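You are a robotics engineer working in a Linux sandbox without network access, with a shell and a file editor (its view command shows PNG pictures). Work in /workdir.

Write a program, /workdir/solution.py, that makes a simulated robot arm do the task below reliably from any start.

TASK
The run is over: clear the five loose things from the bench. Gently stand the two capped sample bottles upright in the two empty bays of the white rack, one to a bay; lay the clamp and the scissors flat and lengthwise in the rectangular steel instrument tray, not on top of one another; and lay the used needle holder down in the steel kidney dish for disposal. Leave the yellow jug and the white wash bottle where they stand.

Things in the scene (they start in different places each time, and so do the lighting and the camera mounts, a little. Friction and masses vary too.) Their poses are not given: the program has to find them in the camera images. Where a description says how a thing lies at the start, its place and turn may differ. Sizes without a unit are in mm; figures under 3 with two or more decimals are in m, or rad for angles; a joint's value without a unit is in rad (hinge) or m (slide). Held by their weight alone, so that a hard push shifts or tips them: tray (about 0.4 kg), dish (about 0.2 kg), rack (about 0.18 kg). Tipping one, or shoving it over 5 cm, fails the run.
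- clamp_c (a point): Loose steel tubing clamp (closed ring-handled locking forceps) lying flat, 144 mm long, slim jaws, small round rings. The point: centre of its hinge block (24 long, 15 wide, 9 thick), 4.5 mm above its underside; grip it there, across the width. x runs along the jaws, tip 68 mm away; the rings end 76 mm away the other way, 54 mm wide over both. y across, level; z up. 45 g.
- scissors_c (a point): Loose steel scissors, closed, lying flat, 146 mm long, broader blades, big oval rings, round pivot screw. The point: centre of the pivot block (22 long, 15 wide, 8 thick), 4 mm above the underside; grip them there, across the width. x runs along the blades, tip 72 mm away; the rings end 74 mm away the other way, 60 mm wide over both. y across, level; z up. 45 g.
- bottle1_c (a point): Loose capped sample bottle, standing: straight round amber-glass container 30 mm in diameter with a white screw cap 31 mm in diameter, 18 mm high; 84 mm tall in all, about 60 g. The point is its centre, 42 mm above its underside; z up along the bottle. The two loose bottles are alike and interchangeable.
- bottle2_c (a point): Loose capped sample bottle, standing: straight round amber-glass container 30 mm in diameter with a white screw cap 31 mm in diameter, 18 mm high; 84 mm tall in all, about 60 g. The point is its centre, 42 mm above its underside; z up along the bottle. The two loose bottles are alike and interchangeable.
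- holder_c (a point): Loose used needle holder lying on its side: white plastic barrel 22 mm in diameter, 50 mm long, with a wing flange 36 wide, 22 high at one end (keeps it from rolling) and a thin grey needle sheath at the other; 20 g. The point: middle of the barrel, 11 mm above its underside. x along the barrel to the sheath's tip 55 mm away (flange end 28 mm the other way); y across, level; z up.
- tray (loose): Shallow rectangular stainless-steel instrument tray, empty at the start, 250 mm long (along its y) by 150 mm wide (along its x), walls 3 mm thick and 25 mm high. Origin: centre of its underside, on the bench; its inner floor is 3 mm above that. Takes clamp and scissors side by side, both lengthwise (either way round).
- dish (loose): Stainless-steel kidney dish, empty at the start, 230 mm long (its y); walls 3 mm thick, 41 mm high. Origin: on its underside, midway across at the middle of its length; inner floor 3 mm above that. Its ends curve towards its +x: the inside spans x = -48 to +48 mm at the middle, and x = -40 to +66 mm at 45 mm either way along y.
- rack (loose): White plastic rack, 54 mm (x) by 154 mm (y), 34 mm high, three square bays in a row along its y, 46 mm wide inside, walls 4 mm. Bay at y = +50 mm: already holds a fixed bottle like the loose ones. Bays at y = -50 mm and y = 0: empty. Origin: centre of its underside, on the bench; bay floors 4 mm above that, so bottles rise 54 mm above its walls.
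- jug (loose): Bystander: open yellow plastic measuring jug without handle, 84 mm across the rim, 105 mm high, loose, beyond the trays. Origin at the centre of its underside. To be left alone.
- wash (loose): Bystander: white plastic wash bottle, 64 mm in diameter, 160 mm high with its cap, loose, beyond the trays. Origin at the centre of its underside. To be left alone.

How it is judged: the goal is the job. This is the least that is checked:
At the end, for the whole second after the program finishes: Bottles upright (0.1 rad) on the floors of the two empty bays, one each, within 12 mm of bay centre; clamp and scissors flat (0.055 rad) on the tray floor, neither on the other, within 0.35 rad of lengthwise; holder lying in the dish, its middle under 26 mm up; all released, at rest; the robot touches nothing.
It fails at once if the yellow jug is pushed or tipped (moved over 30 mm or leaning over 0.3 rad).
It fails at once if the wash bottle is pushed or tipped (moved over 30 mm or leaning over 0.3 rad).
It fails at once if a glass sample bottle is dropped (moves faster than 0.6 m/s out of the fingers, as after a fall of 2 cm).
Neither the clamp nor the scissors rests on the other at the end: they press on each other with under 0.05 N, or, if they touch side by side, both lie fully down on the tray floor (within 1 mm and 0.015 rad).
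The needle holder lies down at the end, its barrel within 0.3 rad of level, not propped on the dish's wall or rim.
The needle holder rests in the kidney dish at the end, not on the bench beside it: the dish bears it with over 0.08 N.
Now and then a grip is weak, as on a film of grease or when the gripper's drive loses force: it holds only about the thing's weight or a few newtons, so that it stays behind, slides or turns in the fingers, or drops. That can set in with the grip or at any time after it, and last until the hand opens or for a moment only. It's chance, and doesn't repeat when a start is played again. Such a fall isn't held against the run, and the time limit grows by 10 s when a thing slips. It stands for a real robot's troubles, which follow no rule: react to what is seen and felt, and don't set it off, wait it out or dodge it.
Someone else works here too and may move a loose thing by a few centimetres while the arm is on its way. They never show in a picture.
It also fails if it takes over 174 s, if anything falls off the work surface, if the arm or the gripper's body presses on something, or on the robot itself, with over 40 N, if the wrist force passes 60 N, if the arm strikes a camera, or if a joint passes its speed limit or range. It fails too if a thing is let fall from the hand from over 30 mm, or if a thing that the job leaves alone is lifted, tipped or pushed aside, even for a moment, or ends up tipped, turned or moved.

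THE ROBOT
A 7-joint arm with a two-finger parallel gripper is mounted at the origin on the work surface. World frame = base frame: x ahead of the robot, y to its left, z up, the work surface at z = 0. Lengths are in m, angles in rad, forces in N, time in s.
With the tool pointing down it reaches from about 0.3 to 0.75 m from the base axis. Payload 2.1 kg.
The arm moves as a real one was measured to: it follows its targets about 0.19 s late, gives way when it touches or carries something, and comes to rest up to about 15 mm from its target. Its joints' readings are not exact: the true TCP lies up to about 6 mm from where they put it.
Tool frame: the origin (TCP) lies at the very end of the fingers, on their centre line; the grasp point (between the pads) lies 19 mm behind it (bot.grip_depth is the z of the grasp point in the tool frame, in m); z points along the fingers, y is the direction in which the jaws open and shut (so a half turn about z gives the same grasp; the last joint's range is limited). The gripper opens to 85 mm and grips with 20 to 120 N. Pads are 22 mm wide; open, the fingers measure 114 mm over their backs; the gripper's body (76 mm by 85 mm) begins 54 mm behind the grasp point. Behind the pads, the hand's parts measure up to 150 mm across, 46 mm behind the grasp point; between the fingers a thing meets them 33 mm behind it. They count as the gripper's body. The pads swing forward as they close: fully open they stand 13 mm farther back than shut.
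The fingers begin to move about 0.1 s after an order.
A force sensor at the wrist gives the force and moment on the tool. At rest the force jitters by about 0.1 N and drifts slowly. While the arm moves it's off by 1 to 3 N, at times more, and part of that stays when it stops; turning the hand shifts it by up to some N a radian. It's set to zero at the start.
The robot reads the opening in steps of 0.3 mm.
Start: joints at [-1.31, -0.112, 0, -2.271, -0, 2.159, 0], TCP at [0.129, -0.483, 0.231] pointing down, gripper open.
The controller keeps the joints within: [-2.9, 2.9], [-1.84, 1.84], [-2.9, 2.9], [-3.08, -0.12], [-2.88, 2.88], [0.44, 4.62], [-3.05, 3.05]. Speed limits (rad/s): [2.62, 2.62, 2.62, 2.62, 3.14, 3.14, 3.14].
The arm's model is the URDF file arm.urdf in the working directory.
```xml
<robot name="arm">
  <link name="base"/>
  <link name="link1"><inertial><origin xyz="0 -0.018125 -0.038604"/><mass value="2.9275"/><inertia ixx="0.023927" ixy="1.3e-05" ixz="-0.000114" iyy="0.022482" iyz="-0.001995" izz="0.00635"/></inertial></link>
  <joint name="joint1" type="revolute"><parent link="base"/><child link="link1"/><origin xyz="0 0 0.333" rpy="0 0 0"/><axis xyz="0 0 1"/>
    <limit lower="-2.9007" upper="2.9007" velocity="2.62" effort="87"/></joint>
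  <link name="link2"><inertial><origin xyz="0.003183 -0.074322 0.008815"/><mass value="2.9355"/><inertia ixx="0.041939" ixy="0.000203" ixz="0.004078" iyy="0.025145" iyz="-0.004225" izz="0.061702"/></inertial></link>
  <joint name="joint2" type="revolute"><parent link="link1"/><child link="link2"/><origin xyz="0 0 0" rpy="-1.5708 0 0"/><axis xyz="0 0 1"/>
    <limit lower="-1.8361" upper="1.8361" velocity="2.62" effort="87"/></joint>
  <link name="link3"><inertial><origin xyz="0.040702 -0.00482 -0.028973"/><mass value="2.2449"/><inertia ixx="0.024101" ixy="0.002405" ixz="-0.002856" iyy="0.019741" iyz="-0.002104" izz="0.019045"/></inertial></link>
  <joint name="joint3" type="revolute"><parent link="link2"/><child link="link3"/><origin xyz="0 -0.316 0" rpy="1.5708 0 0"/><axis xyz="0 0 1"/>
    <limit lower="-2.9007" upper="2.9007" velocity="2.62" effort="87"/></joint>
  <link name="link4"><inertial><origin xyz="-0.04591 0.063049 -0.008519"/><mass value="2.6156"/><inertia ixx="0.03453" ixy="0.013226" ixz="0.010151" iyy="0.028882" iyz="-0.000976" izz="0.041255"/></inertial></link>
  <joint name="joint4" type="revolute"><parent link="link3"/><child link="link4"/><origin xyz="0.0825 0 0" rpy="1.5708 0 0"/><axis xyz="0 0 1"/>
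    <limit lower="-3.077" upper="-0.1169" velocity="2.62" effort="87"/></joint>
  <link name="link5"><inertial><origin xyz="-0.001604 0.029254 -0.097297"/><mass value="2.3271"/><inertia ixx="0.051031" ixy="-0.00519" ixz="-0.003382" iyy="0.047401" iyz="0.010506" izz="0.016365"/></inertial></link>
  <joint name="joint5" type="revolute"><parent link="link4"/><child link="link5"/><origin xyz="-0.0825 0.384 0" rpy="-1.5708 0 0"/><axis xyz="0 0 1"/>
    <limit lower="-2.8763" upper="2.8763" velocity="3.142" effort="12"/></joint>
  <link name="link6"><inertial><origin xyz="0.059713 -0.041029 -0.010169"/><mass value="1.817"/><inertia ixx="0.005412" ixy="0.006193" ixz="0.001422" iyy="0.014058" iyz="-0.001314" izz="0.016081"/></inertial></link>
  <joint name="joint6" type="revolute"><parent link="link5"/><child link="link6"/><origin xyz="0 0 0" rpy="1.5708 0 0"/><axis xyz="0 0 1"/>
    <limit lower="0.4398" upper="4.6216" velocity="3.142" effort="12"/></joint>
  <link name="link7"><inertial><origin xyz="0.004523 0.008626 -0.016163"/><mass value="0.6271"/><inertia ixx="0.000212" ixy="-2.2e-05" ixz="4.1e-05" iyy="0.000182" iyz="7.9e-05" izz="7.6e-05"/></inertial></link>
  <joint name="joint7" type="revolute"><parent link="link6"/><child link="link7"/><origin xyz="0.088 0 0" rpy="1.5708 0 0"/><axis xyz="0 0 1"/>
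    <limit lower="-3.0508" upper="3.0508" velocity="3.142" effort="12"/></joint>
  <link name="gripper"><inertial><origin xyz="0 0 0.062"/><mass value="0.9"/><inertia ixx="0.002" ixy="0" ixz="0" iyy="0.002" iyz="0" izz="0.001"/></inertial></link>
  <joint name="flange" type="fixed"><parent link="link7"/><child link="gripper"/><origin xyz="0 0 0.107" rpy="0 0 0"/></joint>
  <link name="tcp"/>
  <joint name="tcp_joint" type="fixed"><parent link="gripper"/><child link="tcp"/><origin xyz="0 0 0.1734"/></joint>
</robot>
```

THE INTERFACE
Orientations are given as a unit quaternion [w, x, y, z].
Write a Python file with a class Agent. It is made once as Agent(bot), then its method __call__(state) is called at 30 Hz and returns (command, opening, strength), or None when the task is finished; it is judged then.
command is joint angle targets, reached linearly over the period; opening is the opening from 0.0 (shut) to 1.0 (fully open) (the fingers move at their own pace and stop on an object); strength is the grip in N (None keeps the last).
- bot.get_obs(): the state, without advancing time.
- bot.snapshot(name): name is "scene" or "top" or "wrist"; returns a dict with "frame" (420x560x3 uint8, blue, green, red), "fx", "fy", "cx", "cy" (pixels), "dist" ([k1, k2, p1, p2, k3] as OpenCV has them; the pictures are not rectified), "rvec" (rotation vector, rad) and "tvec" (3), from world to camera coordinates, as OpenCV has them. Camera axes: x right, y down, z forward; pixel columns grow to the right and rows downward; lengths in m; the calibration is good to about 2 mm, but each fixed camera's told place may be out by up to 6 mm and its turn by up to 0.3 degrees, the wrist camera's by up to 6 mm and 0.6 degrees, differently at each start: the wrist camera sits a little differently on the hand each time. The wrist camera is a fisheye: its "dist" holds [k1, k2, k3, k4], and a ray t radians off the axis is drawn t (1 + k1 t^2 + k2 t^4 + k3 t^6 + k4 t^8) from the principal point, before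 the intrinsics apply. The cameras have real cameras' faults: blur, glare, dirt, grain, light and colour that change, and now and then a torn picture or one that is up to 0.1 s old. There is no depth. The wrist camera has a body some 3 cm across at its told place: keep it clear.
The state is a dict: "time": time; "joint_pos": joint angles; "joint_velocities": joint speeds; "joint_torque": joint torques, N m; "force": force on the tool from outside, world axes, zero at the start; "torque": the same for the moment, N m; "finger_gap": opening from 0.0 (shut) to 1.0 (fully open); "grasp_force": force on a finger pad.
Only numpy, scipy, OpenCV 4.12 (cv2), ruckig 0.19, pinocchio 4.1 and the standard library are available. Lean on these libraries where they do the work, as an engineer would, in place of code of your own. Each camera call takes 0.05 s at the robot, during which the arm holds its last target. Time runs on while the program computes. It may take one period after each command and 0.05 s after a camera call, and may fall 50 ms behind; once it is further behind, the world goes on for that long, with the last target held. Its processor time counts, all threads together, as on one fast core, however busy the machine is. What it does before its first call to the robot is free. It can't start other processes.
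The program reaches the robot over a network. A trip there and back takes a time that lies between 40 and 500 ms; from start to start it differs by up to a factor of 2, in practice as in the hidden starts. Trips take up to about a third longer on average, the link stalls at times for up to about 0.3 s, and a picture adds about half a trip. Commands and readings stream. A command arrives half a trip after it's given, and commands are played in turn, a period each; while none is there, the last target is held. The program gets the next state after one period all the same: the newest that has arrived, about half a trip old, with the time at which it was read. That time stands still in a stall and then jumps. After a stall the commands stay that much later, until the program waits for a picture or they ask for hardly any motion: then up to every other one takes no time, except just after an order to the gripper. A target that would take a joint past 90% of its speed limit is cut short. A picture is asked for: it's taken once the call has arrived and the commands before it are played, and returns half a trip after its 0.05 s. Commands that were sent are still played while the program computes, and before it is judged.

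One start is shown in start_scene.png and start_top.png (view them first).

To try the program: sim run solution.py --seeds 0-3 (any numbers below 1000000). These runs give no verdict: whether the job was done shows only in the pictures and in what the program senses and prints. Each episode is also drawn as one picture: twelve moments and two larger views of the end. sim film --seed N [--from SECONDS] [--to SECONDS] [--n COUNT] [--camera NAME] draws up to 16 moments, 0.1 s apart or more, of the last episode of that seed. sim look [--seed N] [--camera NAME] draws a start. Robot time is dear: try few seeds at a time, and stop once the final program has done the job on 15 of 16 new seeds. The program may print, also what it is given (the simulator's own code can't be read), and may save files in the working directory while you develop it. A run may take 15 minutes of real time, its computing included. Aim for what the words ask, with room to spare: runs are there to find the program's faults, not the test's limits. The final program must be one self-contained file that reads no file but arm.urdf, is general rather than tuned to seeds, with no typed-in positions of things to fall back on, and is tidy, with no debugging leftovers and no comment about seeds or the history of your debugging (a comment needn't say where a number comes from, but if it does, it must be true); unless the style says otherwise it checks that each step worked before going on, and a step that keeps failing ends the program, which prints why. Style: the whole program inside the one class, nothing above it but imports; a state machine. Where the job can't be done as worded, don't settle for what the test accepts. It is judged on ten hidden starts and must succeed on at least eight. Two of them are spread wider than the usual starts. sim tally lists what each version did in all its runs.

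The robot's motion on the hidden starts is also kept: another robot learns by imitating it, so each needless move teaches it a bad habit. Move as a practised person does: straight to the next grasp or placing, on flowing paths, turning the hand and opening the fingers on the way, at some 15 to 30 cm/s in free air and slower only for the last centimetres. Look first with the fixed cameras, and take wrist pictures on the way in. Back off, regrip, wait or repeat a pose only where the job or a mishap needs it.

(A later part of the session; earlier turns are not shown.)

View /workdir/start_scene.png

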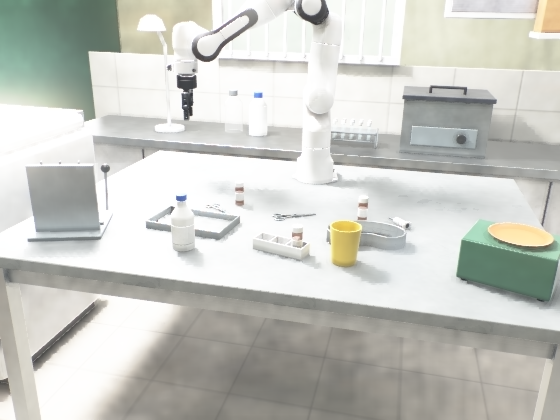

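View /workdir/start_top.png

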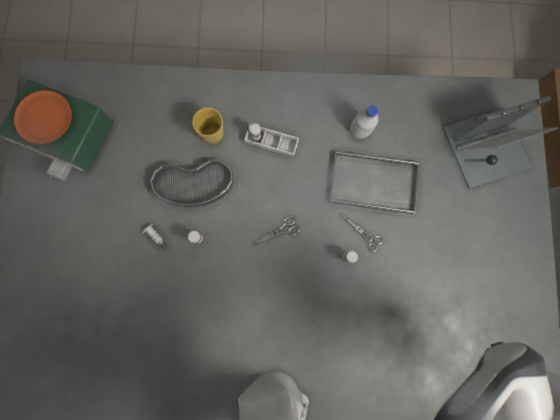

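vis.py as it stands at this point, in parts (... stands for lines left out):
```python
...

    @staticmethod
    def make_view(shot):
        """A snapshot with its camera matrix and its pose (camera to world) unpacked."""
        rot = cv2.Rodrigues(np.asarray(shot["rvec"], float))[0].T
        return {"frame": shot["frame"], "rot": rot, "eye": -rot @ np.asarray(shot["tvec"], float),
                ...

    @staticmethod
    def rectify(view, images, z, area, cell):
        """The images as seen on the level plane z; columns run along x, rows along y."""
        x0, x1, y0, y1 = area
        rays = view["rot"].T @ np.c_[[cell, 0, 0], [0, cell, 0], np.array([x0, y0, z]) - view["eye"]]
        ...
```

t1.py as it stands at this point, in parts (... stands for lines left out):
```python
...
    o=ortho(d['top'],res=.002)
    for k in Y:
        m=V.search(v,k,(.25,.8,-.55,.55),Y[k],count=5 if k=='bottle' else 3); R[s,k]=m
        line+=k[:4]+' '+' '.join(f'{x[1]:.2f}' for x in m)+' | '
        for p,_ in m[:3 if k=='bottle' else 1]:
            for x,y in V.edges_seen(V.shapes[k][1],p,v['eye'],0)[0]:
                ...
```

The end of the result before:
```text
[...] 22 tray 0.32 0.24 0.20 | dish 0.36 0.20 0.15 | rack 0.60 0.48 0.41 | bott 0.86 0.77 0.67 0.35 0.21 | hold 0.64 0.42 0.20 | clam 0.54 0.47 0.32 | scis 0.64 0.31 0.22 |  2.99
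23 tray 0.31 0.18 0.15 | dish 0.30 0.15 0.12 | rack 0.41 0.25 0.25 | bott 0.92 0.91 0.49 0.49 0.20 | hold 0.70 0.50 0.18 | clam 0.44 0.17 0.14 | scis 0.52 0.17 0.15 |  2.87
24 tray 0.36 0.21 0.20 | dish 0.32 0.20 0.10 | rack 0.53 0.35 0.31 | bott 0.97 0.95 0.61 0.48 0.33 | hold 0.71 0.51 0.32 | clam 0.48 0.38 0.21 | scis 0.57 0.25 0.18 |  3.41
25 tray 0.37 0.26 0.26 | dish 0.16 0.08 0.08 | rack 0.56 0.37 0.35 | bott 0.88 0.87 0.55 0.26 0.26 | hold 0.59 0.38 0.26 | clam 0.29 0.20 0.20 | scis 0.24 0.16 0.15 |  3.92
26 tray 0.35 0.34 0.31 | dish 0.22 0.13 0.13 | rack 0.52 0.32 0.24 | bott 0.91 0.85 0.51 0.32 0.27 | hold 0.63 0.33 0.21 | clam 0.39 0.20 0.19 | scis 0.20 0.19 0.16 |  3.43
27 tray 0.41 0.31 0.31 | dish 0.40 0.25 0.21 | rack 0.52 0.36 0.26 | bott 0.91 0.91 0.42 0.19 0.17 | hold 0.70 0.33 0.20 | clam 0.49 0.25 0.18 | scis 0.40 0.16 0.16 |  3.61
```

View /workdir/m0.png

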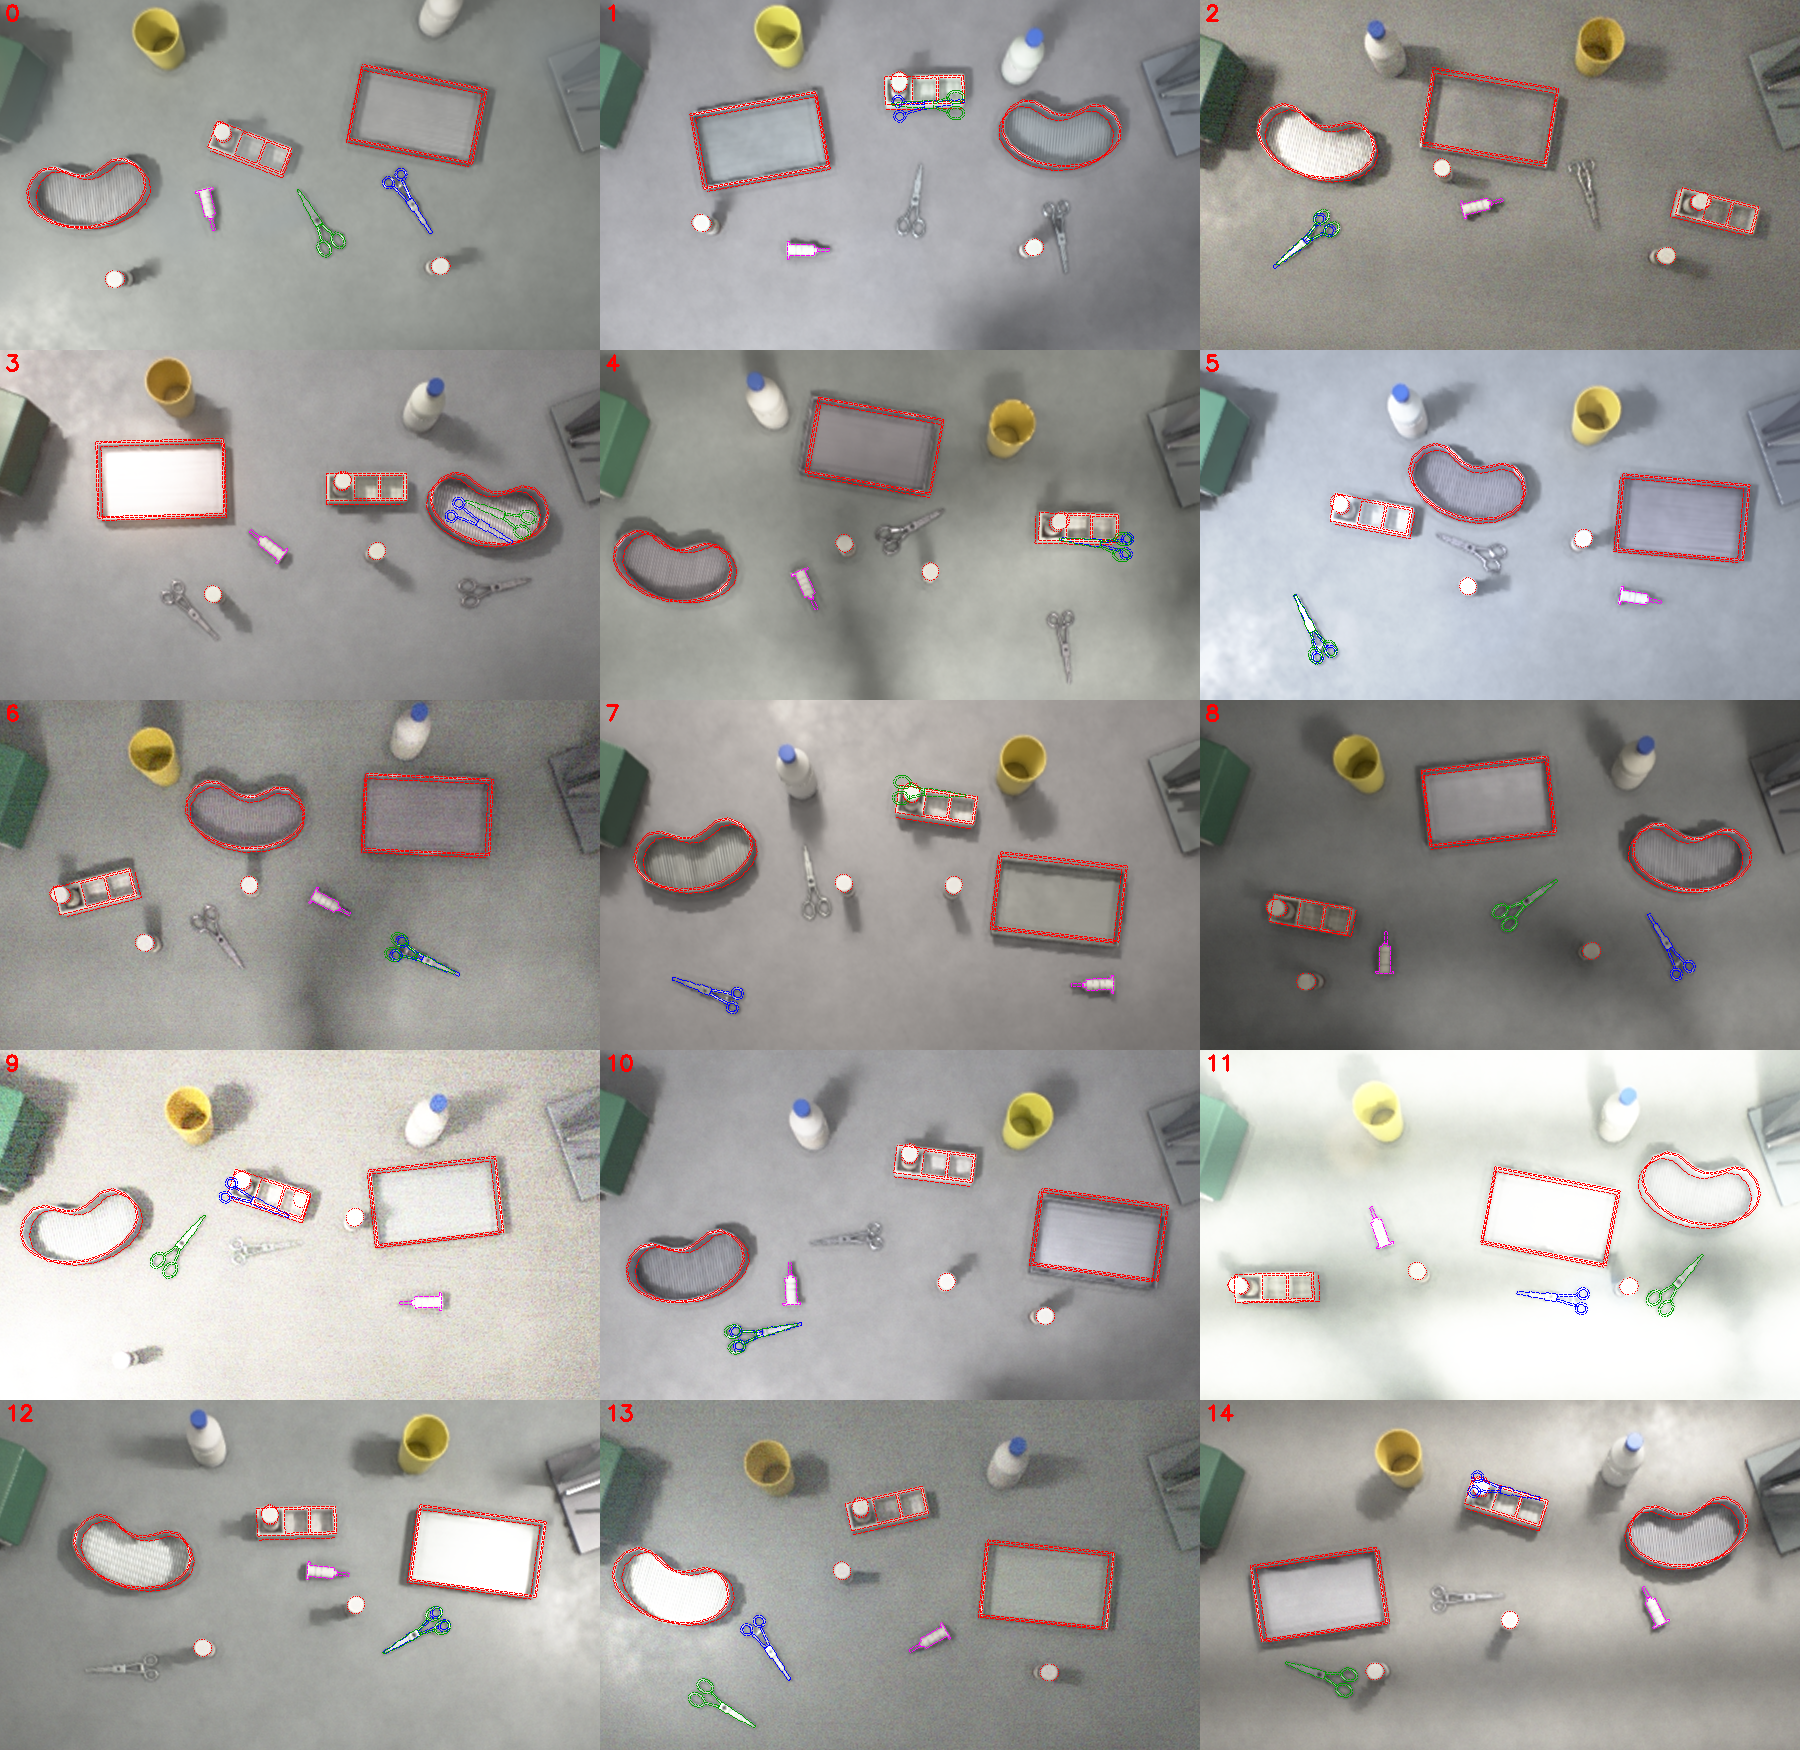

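```bash
cd /workdir; cat > vis.py <<'E'
import cv2
import numpy as np
from scipy.optimize import least_squares


class Vis:
    BENCH = (0.20, 0.80, -0.58, 0.58)     # searched part of the bench: x from, to, y from, to
    STEEL=(0.5,0.25,0.25); WALL=(0,.5,0); RIM=(.6,.4,0); WHITE=(1,0,0); CALM=.5

    def __init__(self):
        self.shapes = self.make_shapes()

    # ------------------------------------------------------------------ shapes

    @staticmethod
    def outline(corners, weights, far, near=None):
        """Edge samples of a polygon given in mm, anticlockwise round the material.

        A row holds x, y, the outward normal, the edge's height where its wall faces away from the camera
        and where it faces it (nan: hidden), and the weights of three cues: an edge that is bright inside,
        an edge of either sign, and any contrast at all.
        """
        corners = np.asarray(corners, float)
        heights = np.array([far, far if near is None else near]) / 1e3
        rows = []
        for start, side in zip(corners, np.roll(corners, -1, axis=0) - corners):
            length = np.hypot(*side)
            count = max(1, round(length / 3))
            for u in (np.arange(count) + 0.5) / count:
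                rows.append([*(start + u * side) / 1e3, side[1] / length, -side[0] / length, *heights,
                             *np.multiply(weights, length / count)])
        return np.array(rows)

    def make_shapes(self):
        """Edge models of the things, each with the height of the plane that it is searched in."""
        edge, hidden = self.outline, np.nan
        white, steel, rim, foot = self.WHITE, self.STEEL, self.RIM, self.WALL
        calm=(0,0,-self.CALM)

        def box(x0, x1, y0, y1):
            return [(x0, y0), (x1, y0), (x1, y1), (x0, y1)]

        def oval(x, y, a, b):
            t = np.linspace(0, 2 * np.pi, 24, endpoint=False)
            return np.c_[x + a * np.cos(t), y + b * np.sin(t)]

        def mirrored(half):
            return np.array(half + [(x, -y) for x, y in half[::-1] if y], float)

        def instrument(body, shank, x, y, a, b):
            (x0, y0), (x1, y1) = shank
            parts = [edge(mirrored(body), steel, 6),
                     edge(mirrored([(84, 14), (0, 21), (-45, 41), (-72, 41), (-88, 22)]), calm, 0)]
            for s in (1, -1):
                parts += [edge([(x1, s * y1 - 2), (x0, s * y0 - 2), (x0, s * y0 + 2), (x1, s * y1 + 2)], steel, 4),
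                          edge(oval(x, s * y, a, b), steel, 4), edge(oval(x, s * y, a - 4, b - 4)[::-1], steel, 4)]
            return 0.005, np.vstack(parts)

        def basin(inside, height):
            """A steel vessel with 3 mm walls."""
            inside = np.asarray(inside, float)
            sides = np.roll(inside, -1, axis=0) - inside
            after = sides[:, ::-1] * [1, -1] / np.hypot(*sides.T)[:, None]
            before = np.roll(after, 1, axis=0)
            outside = inside + 3 * (after + before) / (1 + (after * before).sum(1))[:, None]
            return height / 1e3, np.vstack([edge(outside, rim, height), edge(inside[::-1], rim, height),
                                            edge(outside, foot, hidden, 0), edge(inside[::-1], foot, hidden, 3)])

        return {
            "clamp": instrument([(68, 3.2), (44, 3.2), (44, 5), (12, 5), (12, 7.5), (-12, 7.5)],
                                [(-12, 4), (-52, 11)], -63, 15, 12.5, 12),
            "scissors": instrument([(72, 2), (42, 4.5), (40, 6), (11, 6.5), (11, 7.5), (-11, 7.5)],
                                   [(-11, 4), (-40, 13)], -56, 16, 18, 13.5),
            "holder": (0.012, np.vstack([
                edge(mirrored([(31, 5), (25, 5), (25, 11), (-24, 11), (-24, 18), (-28, 18)]), white, 12),
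                edge(box(32, 55, -3, 3), foot, 11)])),
            "bottle": (0.076, edge(oval(0, 0, 15.5, 15.5), white, 84, 66)),
            "tray": basin(box(-72, 72, -122, 122), 25),
            "dish": basin(mirrored([(48, 0), (51, 18), (59.5, 36), (70.5, 55), (71, 79), (56, 100), (34, 112),
                                    (9, 111.5), (-11, 99), (-31, 73), (-43.5, 40), (-48, 0)]), 41),
            "rack": (0.034, np.vstack([edge(box(-27, 27, -77, 77), white, 34),
                                       edge(box(-23, 23, -73, -27)[::-1], white, 34),
                                       edge(box(-23, 23, -23, 23)[::-1], white, 34),
                                       edge(box(-27, 27, -77, 77), foot, hidden, 0),
                                       edge(oval(0, 50, 15.5, 15.5), white, 88, 70)])),
        }

    # ------------------------------------------------------------------ pictures

    @staticmethod
    def make_view(shot):
        """A snapshot with its camera matrix and its pose (camera to world) unpacked."""
        rot = cv2.Rodrigues(np.asarray(shot["rvec"], float))[0].T
        return {"frame": shot["frame"], "rot": rot, "eye": -rot @ np.asarray(shot["tvec"], float),
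                "K": np.array([[shot["fx"], 0, shot["cx"]], [0, shot["fy"], shot["cy"]], [0, 0, 1.0]]),
                "dist": np.asarray(shot["dist"], float),
                "gray": cv2.cvtColor(shot["frame"], cv2.COLOR_BGR2GRAY).astype(np.float32),
                "clear": np.ones(shot["frame"].shape[:2], np.float32)}

    @staticmethod
    def project(view, points):
        local = ((np.asarray(points, float) - view["eye"]) @ view["rot"]).reshape(-1, 1, 3)
        lens = cv2.fisheye if len(view["dist"]) == 4 else cv2
        return lens.projectPoints(local, np.zeros(3), np.zeros(3), view["K"], view["dist"])[0].reshape(-1, 2)

    def blank(self, view, points, margin):
        """Leave the outline of some points, widened by `margin` pixels, out of later matches."""
        hull = cv2.convexHull(np.round(self.project(view, points)).astype(np.int32))
        cv2.fillConvexPoly(view["clear"], hull, 0)
        cv2.polylines(view["clear"], [hull], True, 0, 2 * margin + 1)

    def blank_thing(self, view, kind, pose):
        shape = self.shapes[kind][1]
        shape = shape[shape[:, 8] >= 0][::2]
        xy = shape[:, :2] @ self.turn(pose[2]).T + pose[:2]
        self.blank(view, np.r_[np.c_[xy, np.nan_to_num(shape[:, 4])], np.c_[xy, np.zeros(len(xy))]], 1)

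    @staticmethod
    def turn(yaw):
        return np.array([[np.cos(yaw), -np.sin(yaw)], [np.sin(yaw), np.cos(yaw)]])

    @staticmethod
    def rectify(view, images, z, area, cell):
        """The images as seen on the level plane z; columns run along x, rows along y."""
        x0, x1, y0, y1 = area
        rays = view["rot"].T @ np.c_[[cell, 0, 0], [0, cell, 0], np.array([x0, y0, z]) - view["eye"]]
        size = (round((x1 - x0) / cell) + 1, round((y1 - y0) / cell) + 1)
        lens = cv2.fisheye if len(view["dist"]) == 4 else cv2
        maps = lens.initUndistortRectifyMap(view["K"], view["dist"], np.linalg.inv(rays), np.eye(3), size,
                                            cv2.CV_32FC1)
        return [cv2.remap(image, *maps, cv2.INTER_LINEAR, borderMode=cv2.BORDER_CONSTANT) for image in images]

    def edge_field(self, view, z, area, cell, soft):
        """The cues on the plane z (edge direction, the same without sign, contrast) and where it is in sight.

        An edge counts fully once it is `soft` times stronger than the grain of the picture.
        """
        gray, clear = self.rectify(view, [view["gray"], view["clear"]], z, area, cell)
        pixel = float((view["eye"][2] - z) / view["K"][0, 0] / cell)
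        gray = cv2.GaussianBlur(gray, (0, 0), 0.6 * pixel)
        gx, gy = (cv2.Scharr(gray, -1, i, 1 - i, scale=pixel / 32) for i in (1, 0))
        clear = cv2.erode((clear > 0.99).astype(np.float32), np.ones((3, 3), np.uint8))
        size = cv2.magnitude(gx, gy) + 1e-6
        grain = max(float(np.median(size[::3, ::3])), 0.6)
        gain = clear / np.sqrt(size ** 2 + (soft * grain) ** 2)
        return [gx * gain, gy * gain, (gx * gx - gy * gy) * gain / size, 2 * gx * gy * gain / size,
                size * gain], clear

    def edges_seen(self, shape, pose, eye, z, lift=0.0):
        """Where a thing's edges appear on the plane z from `eye`, the cues expected there, their weights."""
        turn = self.turn(pose[2]).T
        xy, normal = shape[:, :2] @ turn + pose[:2] - eye[:2], shape[:, 2:4] @ turn
        height = np.where((xy * normal).sum(1) < 0, shape[:, 5], shape[:, 4]) + lift
        nx, ny = normal.T
        expected = np.array([-nx, -ny, nx * nx - ny * ny, 2 * nx * ny, np.ones(len(nx))]) * shape.T[[6, 6, 7, 7, 8]]
        seen = ~np.isnan(height)
        spots = eye[:2] + xy * ((eye[2] - z) / (eye[2] - height))[:, None]
        return spots[seen], expected[:, seen], shape[seen, 6:].sum(1).clip(0)

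    def refine(self, view, kind, pose, lift=0.0, reach=0.006):
        """The best fit (x, y, yaw) of a thing near `pose`, and its score (1: every edge is strong)."""
        z, shape = self.shapes[kind]
        z, eye, pose = z + lift, view["eye"], np.array(pose, float)
        radius = np.hypot(*shape[:, :2].T).max()
        cell = min(0.8 * (eye[2] - z) / view["K"][0, 0], 0.002)
        spots = self.edges_seen(shape, pose, eye, z, lift)[0]
        low, high = spots.min(0) - 0.025, spots.max(0) + 0.025
        cues, clear = self.edge_field(view, z, (low[0], high[0], low[1], high[1]), cell, 8.0)
        used = [k for k in range(5) if shape[:, 6 + k // 2].any()]
        steps = np.arange(-2, 3)
        shifts = np.stack(np.meshgrid(steps, steps), -1).reshape(-1, 1, 2)
        for step in reach / 2 * np.array([1, 0.4, 0.15]):
            smooth = {k: cv2.GaussianBlur(cues[k], (0, 0), max(0.4 * step / cell, 0.5)) for k in used}
            score, start = -np.inf, pose
            for turn in (steps * step / radius if kind != "bottle" else [0]):
                spots, expected, weights = self.edges_seen(shape, start + [0, 0, turn], eye, z, lift)
                at = ((spots + shifts * step - low) / cell).astype(np.float32)
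                in_sight = cv2.remap(clear, at, None, cv2.INTER_LINEAR) @ weights
                scores = sum(cv2.remap(smooth[k], at, None, cv2.INTER_LINEAR) @ expected[k] for k in used)
                scores /= np.maximum(in_sight, 0.7 * weights.sum())
                if scores.max() > score:
                    score, pose = scores.max(), start + [*shifts[scores.argmax(), 0] * step, turn]
        return pose, score

    def search(self, view, kind, area, yaws, count=3):
        """The `count` best matches (pose, score) of a thing with its centre in `area`, best first."""
        z, shape = self.shapes[kind]
        cell, eye = 0.004, view["eye"]
        half = int(np.hypot(*shape[:, :2].T).max() / cell) + 4
        wide = np.array(area) + half * cell * np.array([-1, 1, -1, 1])
        cues = self.edge_field(view, z, wide, cell / 2, 4.0)[0]
        cues = {k: cv2.pyrDown(cues[k]) for k in range(5) if shape[:, 6 + k // 2].any()}
        extent = np.array(cues[0].shape)
        size = [cv2.getOptimalDFTSize(int(n)) for n in extent]
        spectra = {k: cv2.dft(np.pad(cue, [(0, n) for n in size - extent])) for k, cue in cues.items()}
        rows, cols = extent - 2 * half
        middle = np.array([area[0] + area[1], area[2] + area[3]]) / 2
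        best, best_yaw = np.full((rows, cols), -1, np.float32), np.zeros((rows, cols))
        for yaw in yaws:
            spots, expected, weights = self.edges_seen(shape, np.r_[middle, yaw], eye, z)
            col, row = np.clip(np.round((spots - middle) / cell).astype(int) + half, 0, 2 * half).T
            product = 0
            for k, spectrum in spectra.items():
                stencil = np.zeros(size, np.float32)
                np.add.at(stencil, (row, col), (expected[k] / weights.sum()).astype(np.float32))
                product += cv2.mulSpectrums(spectrum, cv2.dft(stencil, nonzeroRows=2 * half + 1), 0, conjB=True)
            score = cv2.idft(product, flags=cv2.DFT_SCALE | cv2.DFT_REAL_OUTPUT)[:rows, :cols]
            best_yaw[score > best] = yaw
            best = np.maximum(best, score)
        matches = []
        for _ in range(count):
            row, col = np.unravel_index(best.argmax(), best.shape)
            cv2.circle(best, (int(col), int(row)), self.NMS, -1, -1)
            matches.append(self.refine(view, kind, [area[0] + col * cell, area[2] + row * cell, best_yaw[row, col]]))
        return sorted(matches, key=lambda match: -match[1])
    NMS=5
E
cat > t1.py <<'E'
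from util import *
from vis import *
import time
cv2.setNumThreads(1)
V=Vis(); R={}
full=np.arange(0,2*np.pi,2*np.pi/40)
Y=[('tray',np.arange(-.6,.61,.06)),('dish',np.arange(-.6,.61,.075)),('rack',np.arange(-.6,.61,.1)),('holder',full[::2]),('bottle',[0]),('bottle',[0]),('i',full),('i',full)]
I=[]
for s in range(28):
    d=load(s); v=V.make_view(d['top']); t=time.process_time(); line=f'{s:2d} '
    o=ortho(d['top'],res=.002); R[s]=[]
    for k,y in Y:
        m=V.search(v,'scissors' if k=='i' else k,V.BENCH,y,count=3)
        p=m[0][0]
        if k=='i':
            c=V.refine(v,'clamp',p); k='scissors'; line+=f'({c[1]:.2f})'
            if c[1]>m[0][1]: k='clamp'; p=c[0]
        line+=k[:4]+' '+' '.join(f'{x[1]:.2f}' for x in m)+' | '
        V.blank_thing(v,k,p); R[s].append((k,p))
        sp,e,w=V.edges_seen(V.shapes[k][1],p,v['eye'],0)
        for x,y in sp[w>0]:
                cv2.circle(o,(int((.6-y)/.002+.5),int((.9-x)/.002+.5)),0,dict(clamp=(255,0,0),scissors=(0,160,0),holder=(255,0,255)).get(k,(0,0,255)))
    print(line,round(time.process_time()-t,2)); cv2.putText(o,str(s),(5,20),0,0.7,(0,0,255),2); I.append(o)
cv2.imwrite('m0.png',tile(I[:15],3));cv2.imwrite('m1.png',tile(I[15:],3)); pickle.dump(R,open('R.pkl','wb'))
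E
OMP_NUM_THREADS=1 OPENBLAS_NUM_THREADS=1 python t1.py
```

View /workdir/m0.png

View /workdir/m1.png

```text
 0 tray 0.46 0.42 0.36 | dish 0.42 0.30 0.27 | rack 0.51 0.36 0.34 | hold 0.73 0.33 0.29 | bott 0.89 0.87 0.26 | bott 0.87 0.26 0.15 | (0.36)scis 0.49 0.40 0.19 | (0.50)clam 0.40 0.35 0.19 |  1.09
 1 tray 0.51 0.47 0.41 | dish 0.34 0.23 0.22 | rack 0.38 0.32 0.28 | hold 0.69 0.36 0.31 | bott 0.88 0.87 0.36 | bott 0.87 0.36 0.31 | (0.32)scis 0.33 0.27 0.08 | (0.30)clam 0.27 0.17 0.08 |  1.1
 2 tray 0.32 0.24 0.21 | dish 0.36 0.23 0.16 | rack 0.48 0.35 0.29 | hold 0.63 0.41 0.33 | bott 0.83 0.78 0.48 | bott 0.78 0.48 0.26 | (0.45)scis 0.57 0.24 0.21 | (0.33)clam 0.24 0.12 0.11 |  1.14
 3 tray 0.46 0.36 0.34 | dish 0.26 0.17 0.16 | rack 0.36 0.29 0.17 | hold 0.70 0.41 0.39 | bott 0.87 0.84 0.42 | bott 0.84 0.42 0.33 | (0.20)clam 0.20 0.19 0.16 | (0.24)clam 0.19 0.16 0.16 |  1.48
 4 tray 0.27 0.27 0.19 | dish 0.33 0.21 0.20 | rack 0.38 0.30 0.26 | hold 0.63 0.31 0.25 | bott 0.90 0.84 0.26 | bott 0.84 0.27 0.26 | (0.25)scis 0.25 0.15 0.15 | (0.17)clam 0.15 0.15 0.15 |  1.69
 5 tray 0.32 0.25 0.19 | dish 0.37 0.22 0.18 | rack 0.44 0.31 0.27 | hold 0.69 0.39 0.26 | bott 0.89 0.89 0.30 | bott 0.89 0.42 0.30 | (0.58)clam 0.45 0.16 0.10 | (0.16)clam 0.16 0.10 0.08 |  1.59
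 6 tray 0.22 0.18 0.17 | dish 0.29 0.21 0.19 | rack 0.45 0.33 0.30 | hold 0.59 0.30 0.17 | bott 0.82 0.77 0.28 | bott 0.77 0.33 0.28 | (0.34)clam 0.27 0.22 0.11 | (0.20)scis 0.22 0.11 0.10 |  1.53
 7 tray 0.41 0.34 0.28 | dish 0.30 0.22 0.10 | rack 0.48 0.38 0.29 | hold 0.67 0.24 0.22 | bott 0.92 0.89 0.33 | bott 0.89 0.33 0.21 | (0.41)clam 0.33 0.31 0.17 | (0.26)scis 0.31 0.17 0.16 |  1.2
 8 tray 0.40 0.38 0.25 | dish 0.44 0.31 0.31 | rack 0.47 0.31 0.29 | hold 0.60 0.30 0.27 | bott 0.81 0.77 0.43 | bott 0.77 0.43 0.42 | (0.38)scis 0.53 0.32 0.25 | (0.48)clam 0.32 0.13 0.12 |  1.49
 9 tray 0.27 0.17 0.16 | dish 0.39 0.27 0.18 | rack 0.36 0.24 0.23 | hold 0.46 0.24 0.24 | bott 0.51 0.29 0.22 | bott 0.29 0.22 0.14 | (0.24)scis 0.31 0.10 0.10 | (0.20)clam 0.14 0.10 0.10 |  1.18
10 tray 0.25 0.25 0.20 | dish 0.42 0.31 0.29 | rack 0.43 0.36 0.32 | hold 0.70 0.38 0.32 | bott 0.89 0.88 0.33 | bott 0.88 0.39 0.33 | (0.35)scis 0.45 0.18 0.14 | (0.19)clam 0.18 0.15 0.14 |  1.19
11 tray 0.37 0.27 0.25 | dish 0.25 0.18 0.16 | rack 0.24 0.22 0.20 | hold 0.60 0.16 0.12 | bott 0.68 0.62 0.35 | bott 0.62 0.35 0.18 | (0.24)scis 0.32 0.25 0.13 | (0.34)clam 0.25 0.13 0.12 |  1.15
12 tray 0.50 0.40 0.39 | dish 0.30 0.17 0.15 | rack 0.44 0.34 0.31 | hold 0.69 0.14 0.12 | bott 0.91 0.90 0.38 | bott 0.90 0.38 0.19 | (0.43)scis 0.58 0.32 0.18 | (0.38)clam 0.28 0.18 0.14 |  1.22
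13 tray 0.32 0.20 0.19 | dish 0.40 0.25 0.19 | rack 0.45 0.33 0.31 | hold 0.62 0.28 0.23 | bott 0.81 0.79 0.35 | bott 0.79 0.35 0.21 | (0.42)scis 0.55 0.37 0.24 | (0.50)clam 0.37 0.27 0.22 |  1.39
14 tray 0.44 0.35 0.29 | dish 0.32 0.18 0.18 | rack 0.46 0.34 0.29 | hold 0.67 0.28 0.22 | bott 0.81 0.75 0.28 | bott 0.75 0.31 0.28 | (0.18)scis 0.25 0.24 0.12 | (0.32)clam 0.24 0.12 0.12 |  1.38
15 tray 0.51 0.41 0.32 | dish 0.44 0.26 0.24 | rack 0.56 0.41 0.39 | hold 0.65 0.29 0.19 | bott 0.89 0.88 0.39 | bott 0.88 0.39 0.30 | (0.41)scis 0.51 0.36 0.18 | (0.50)clam 0.36 0.18 0.17 |  1.22
16 tray 0.37 0.30 0.22 | dish 0.28 0.18 0.18 | rack 0.43 0.27 0.26 | hold 0.61 0.35 0.31 | bott 0.79 0.77 0.39 | bott 0.77 0.39 0.26 | (0.39)scis 0.53 0.16 0.16 | (0.18)clam 0.16 0.15 0.14 |  1.25
17 tray 0.28 0.25 0.20 | dish 0.24 0.16 0.13 | rack 0.45 0.36 0.33 | hold 0.68 0.43 0.32 | bott 0.88 0.83 0.45 | bott 0.83 0.45 0.29 | (0.39)clam 0.31 0.13 0.12 | (0.14)clam 0.13 0.12 0.10 |  1.2
18 tray 0.44 0.37 0.34 | dish 0.23 0.18 0.12 | rack 0.32 0.27 0.12 | hold 0.70 0.22 0.19 | bott 0.67 0.64 0.23 | bott 0.64 0.23 0.20 | (0.32)scis 0.33 0.17 0.15 | (0.17)scis 0.17 0.15 0.15 |  1.14
19 tray 0.43 0.35 0.26 | dish 0.41 0.29 0.22 | rack 0.43 0.35 0.26 | hold 0.75 0.52 0.14 | bott 0.89 0.87 0.45 | bott 0.87 0.45 0.29 | (0.51)scis 0.67 0.38 0.37 | (0.49)clam 0.38 0.21 0.20 |  1.2
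20 tray 0.40 0.35 0.28 | dish 0.41 0.26 0.17 | rack 0.44 0.33 0.27 | hold 0.61 0.24 0.14 | bott 0.76 0.76 0.25 | bott 0.76 0.41 0.25 | (0.37)scis 0.51 0.20 0.18 | (0.27)clam 0.20 0.12 0.09 |  1.21
21 tray 0.47 0.40 0.31 | dish 0.35 0.22 0.17 | rack 0.44 0.30 0.29 | hold 0.56 0.29 0.23 | bott 0.89 0.87 0.26 | bott 0.87 0.28 0.26 | (0.32)scis 0.38 0.15 0.11 | (0.28)clam 0.21 0.15 0.11 |  1.18
22 tray 0.38 0.31 0.23 | dish 0.34 0.24 0.18 | rack 0.57 0.45 0.41 | hold 0.64 0.26 0.18 | bott 0.85 0.80 0.39 | bott 0.80 0.39 0.38 | (0.47)scis 0.62 0.37 0.31 | (0.52)clam 0.37 0.15 0.15 |  1.19
23 tray 0.40 0.30 0.26 | dish 0.35 0.23 0.20 | rack 0.38 0.25 0.25 | hold 0.68 0.50 0.26 | bott 0.90 0.88 0.46 | bott 0.88 0.46 0.27 | (0.43)scis 0.53 0.39 0.18 | (0.46)clam 0.39 0.18 0.14 |  1.23
24 tray 0.41 0.31 0.30 | dish 0.43 0.28 0.21 | rack 0.47 0.33 0.26 | hold 0.73 0.51 0.24 | bott 0.95 0.92 0.54 | bott 0.92 0.54 0.35 | (0.39)scis 0.53 0.32 0.10 | (0.47)clam 0.32 0.13 0.10 |  1.23
25 tray 0.49 0.40 0.28 | dish 0.23 0.17 0.12 | rack 0.53 0.36 0.35 | hold 0.62 0.41 0.28 | bott 0.88 0.85 0.41 | bott 0.85 0.41 0.31 | (0.22)scis 0.25 0.22 0.12 | (0.29)clam 0.22 0.12 0.12 |  1.28
26 tray 0.39 0.34 0.34 | dish 0.20 0.16 0.11 | rack 0.45 0.31 0.20 | hold 0.66 0.33 0.28 | bott 0.89 0.84 0.24 | bott 0.84 0.30 0.24 | (0.25)scis 0.28 0.25 0.21 | (0.36)clam 0.25 0.21 0.14 |  1.13
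27 tray 0.45 0.34 0.28 | dish 0.41 0.29 0.24 | rack 0.46 0.35 0.28 | hold 0.68 0.29 0.25 | bott 0.90 0.87 0.20 | bott 0.87 0.26 0.20 | (0.35)scis 0.43 0.33 0.16 | (0.49)clam 0.33 0.16 0.15 |  1.21
```

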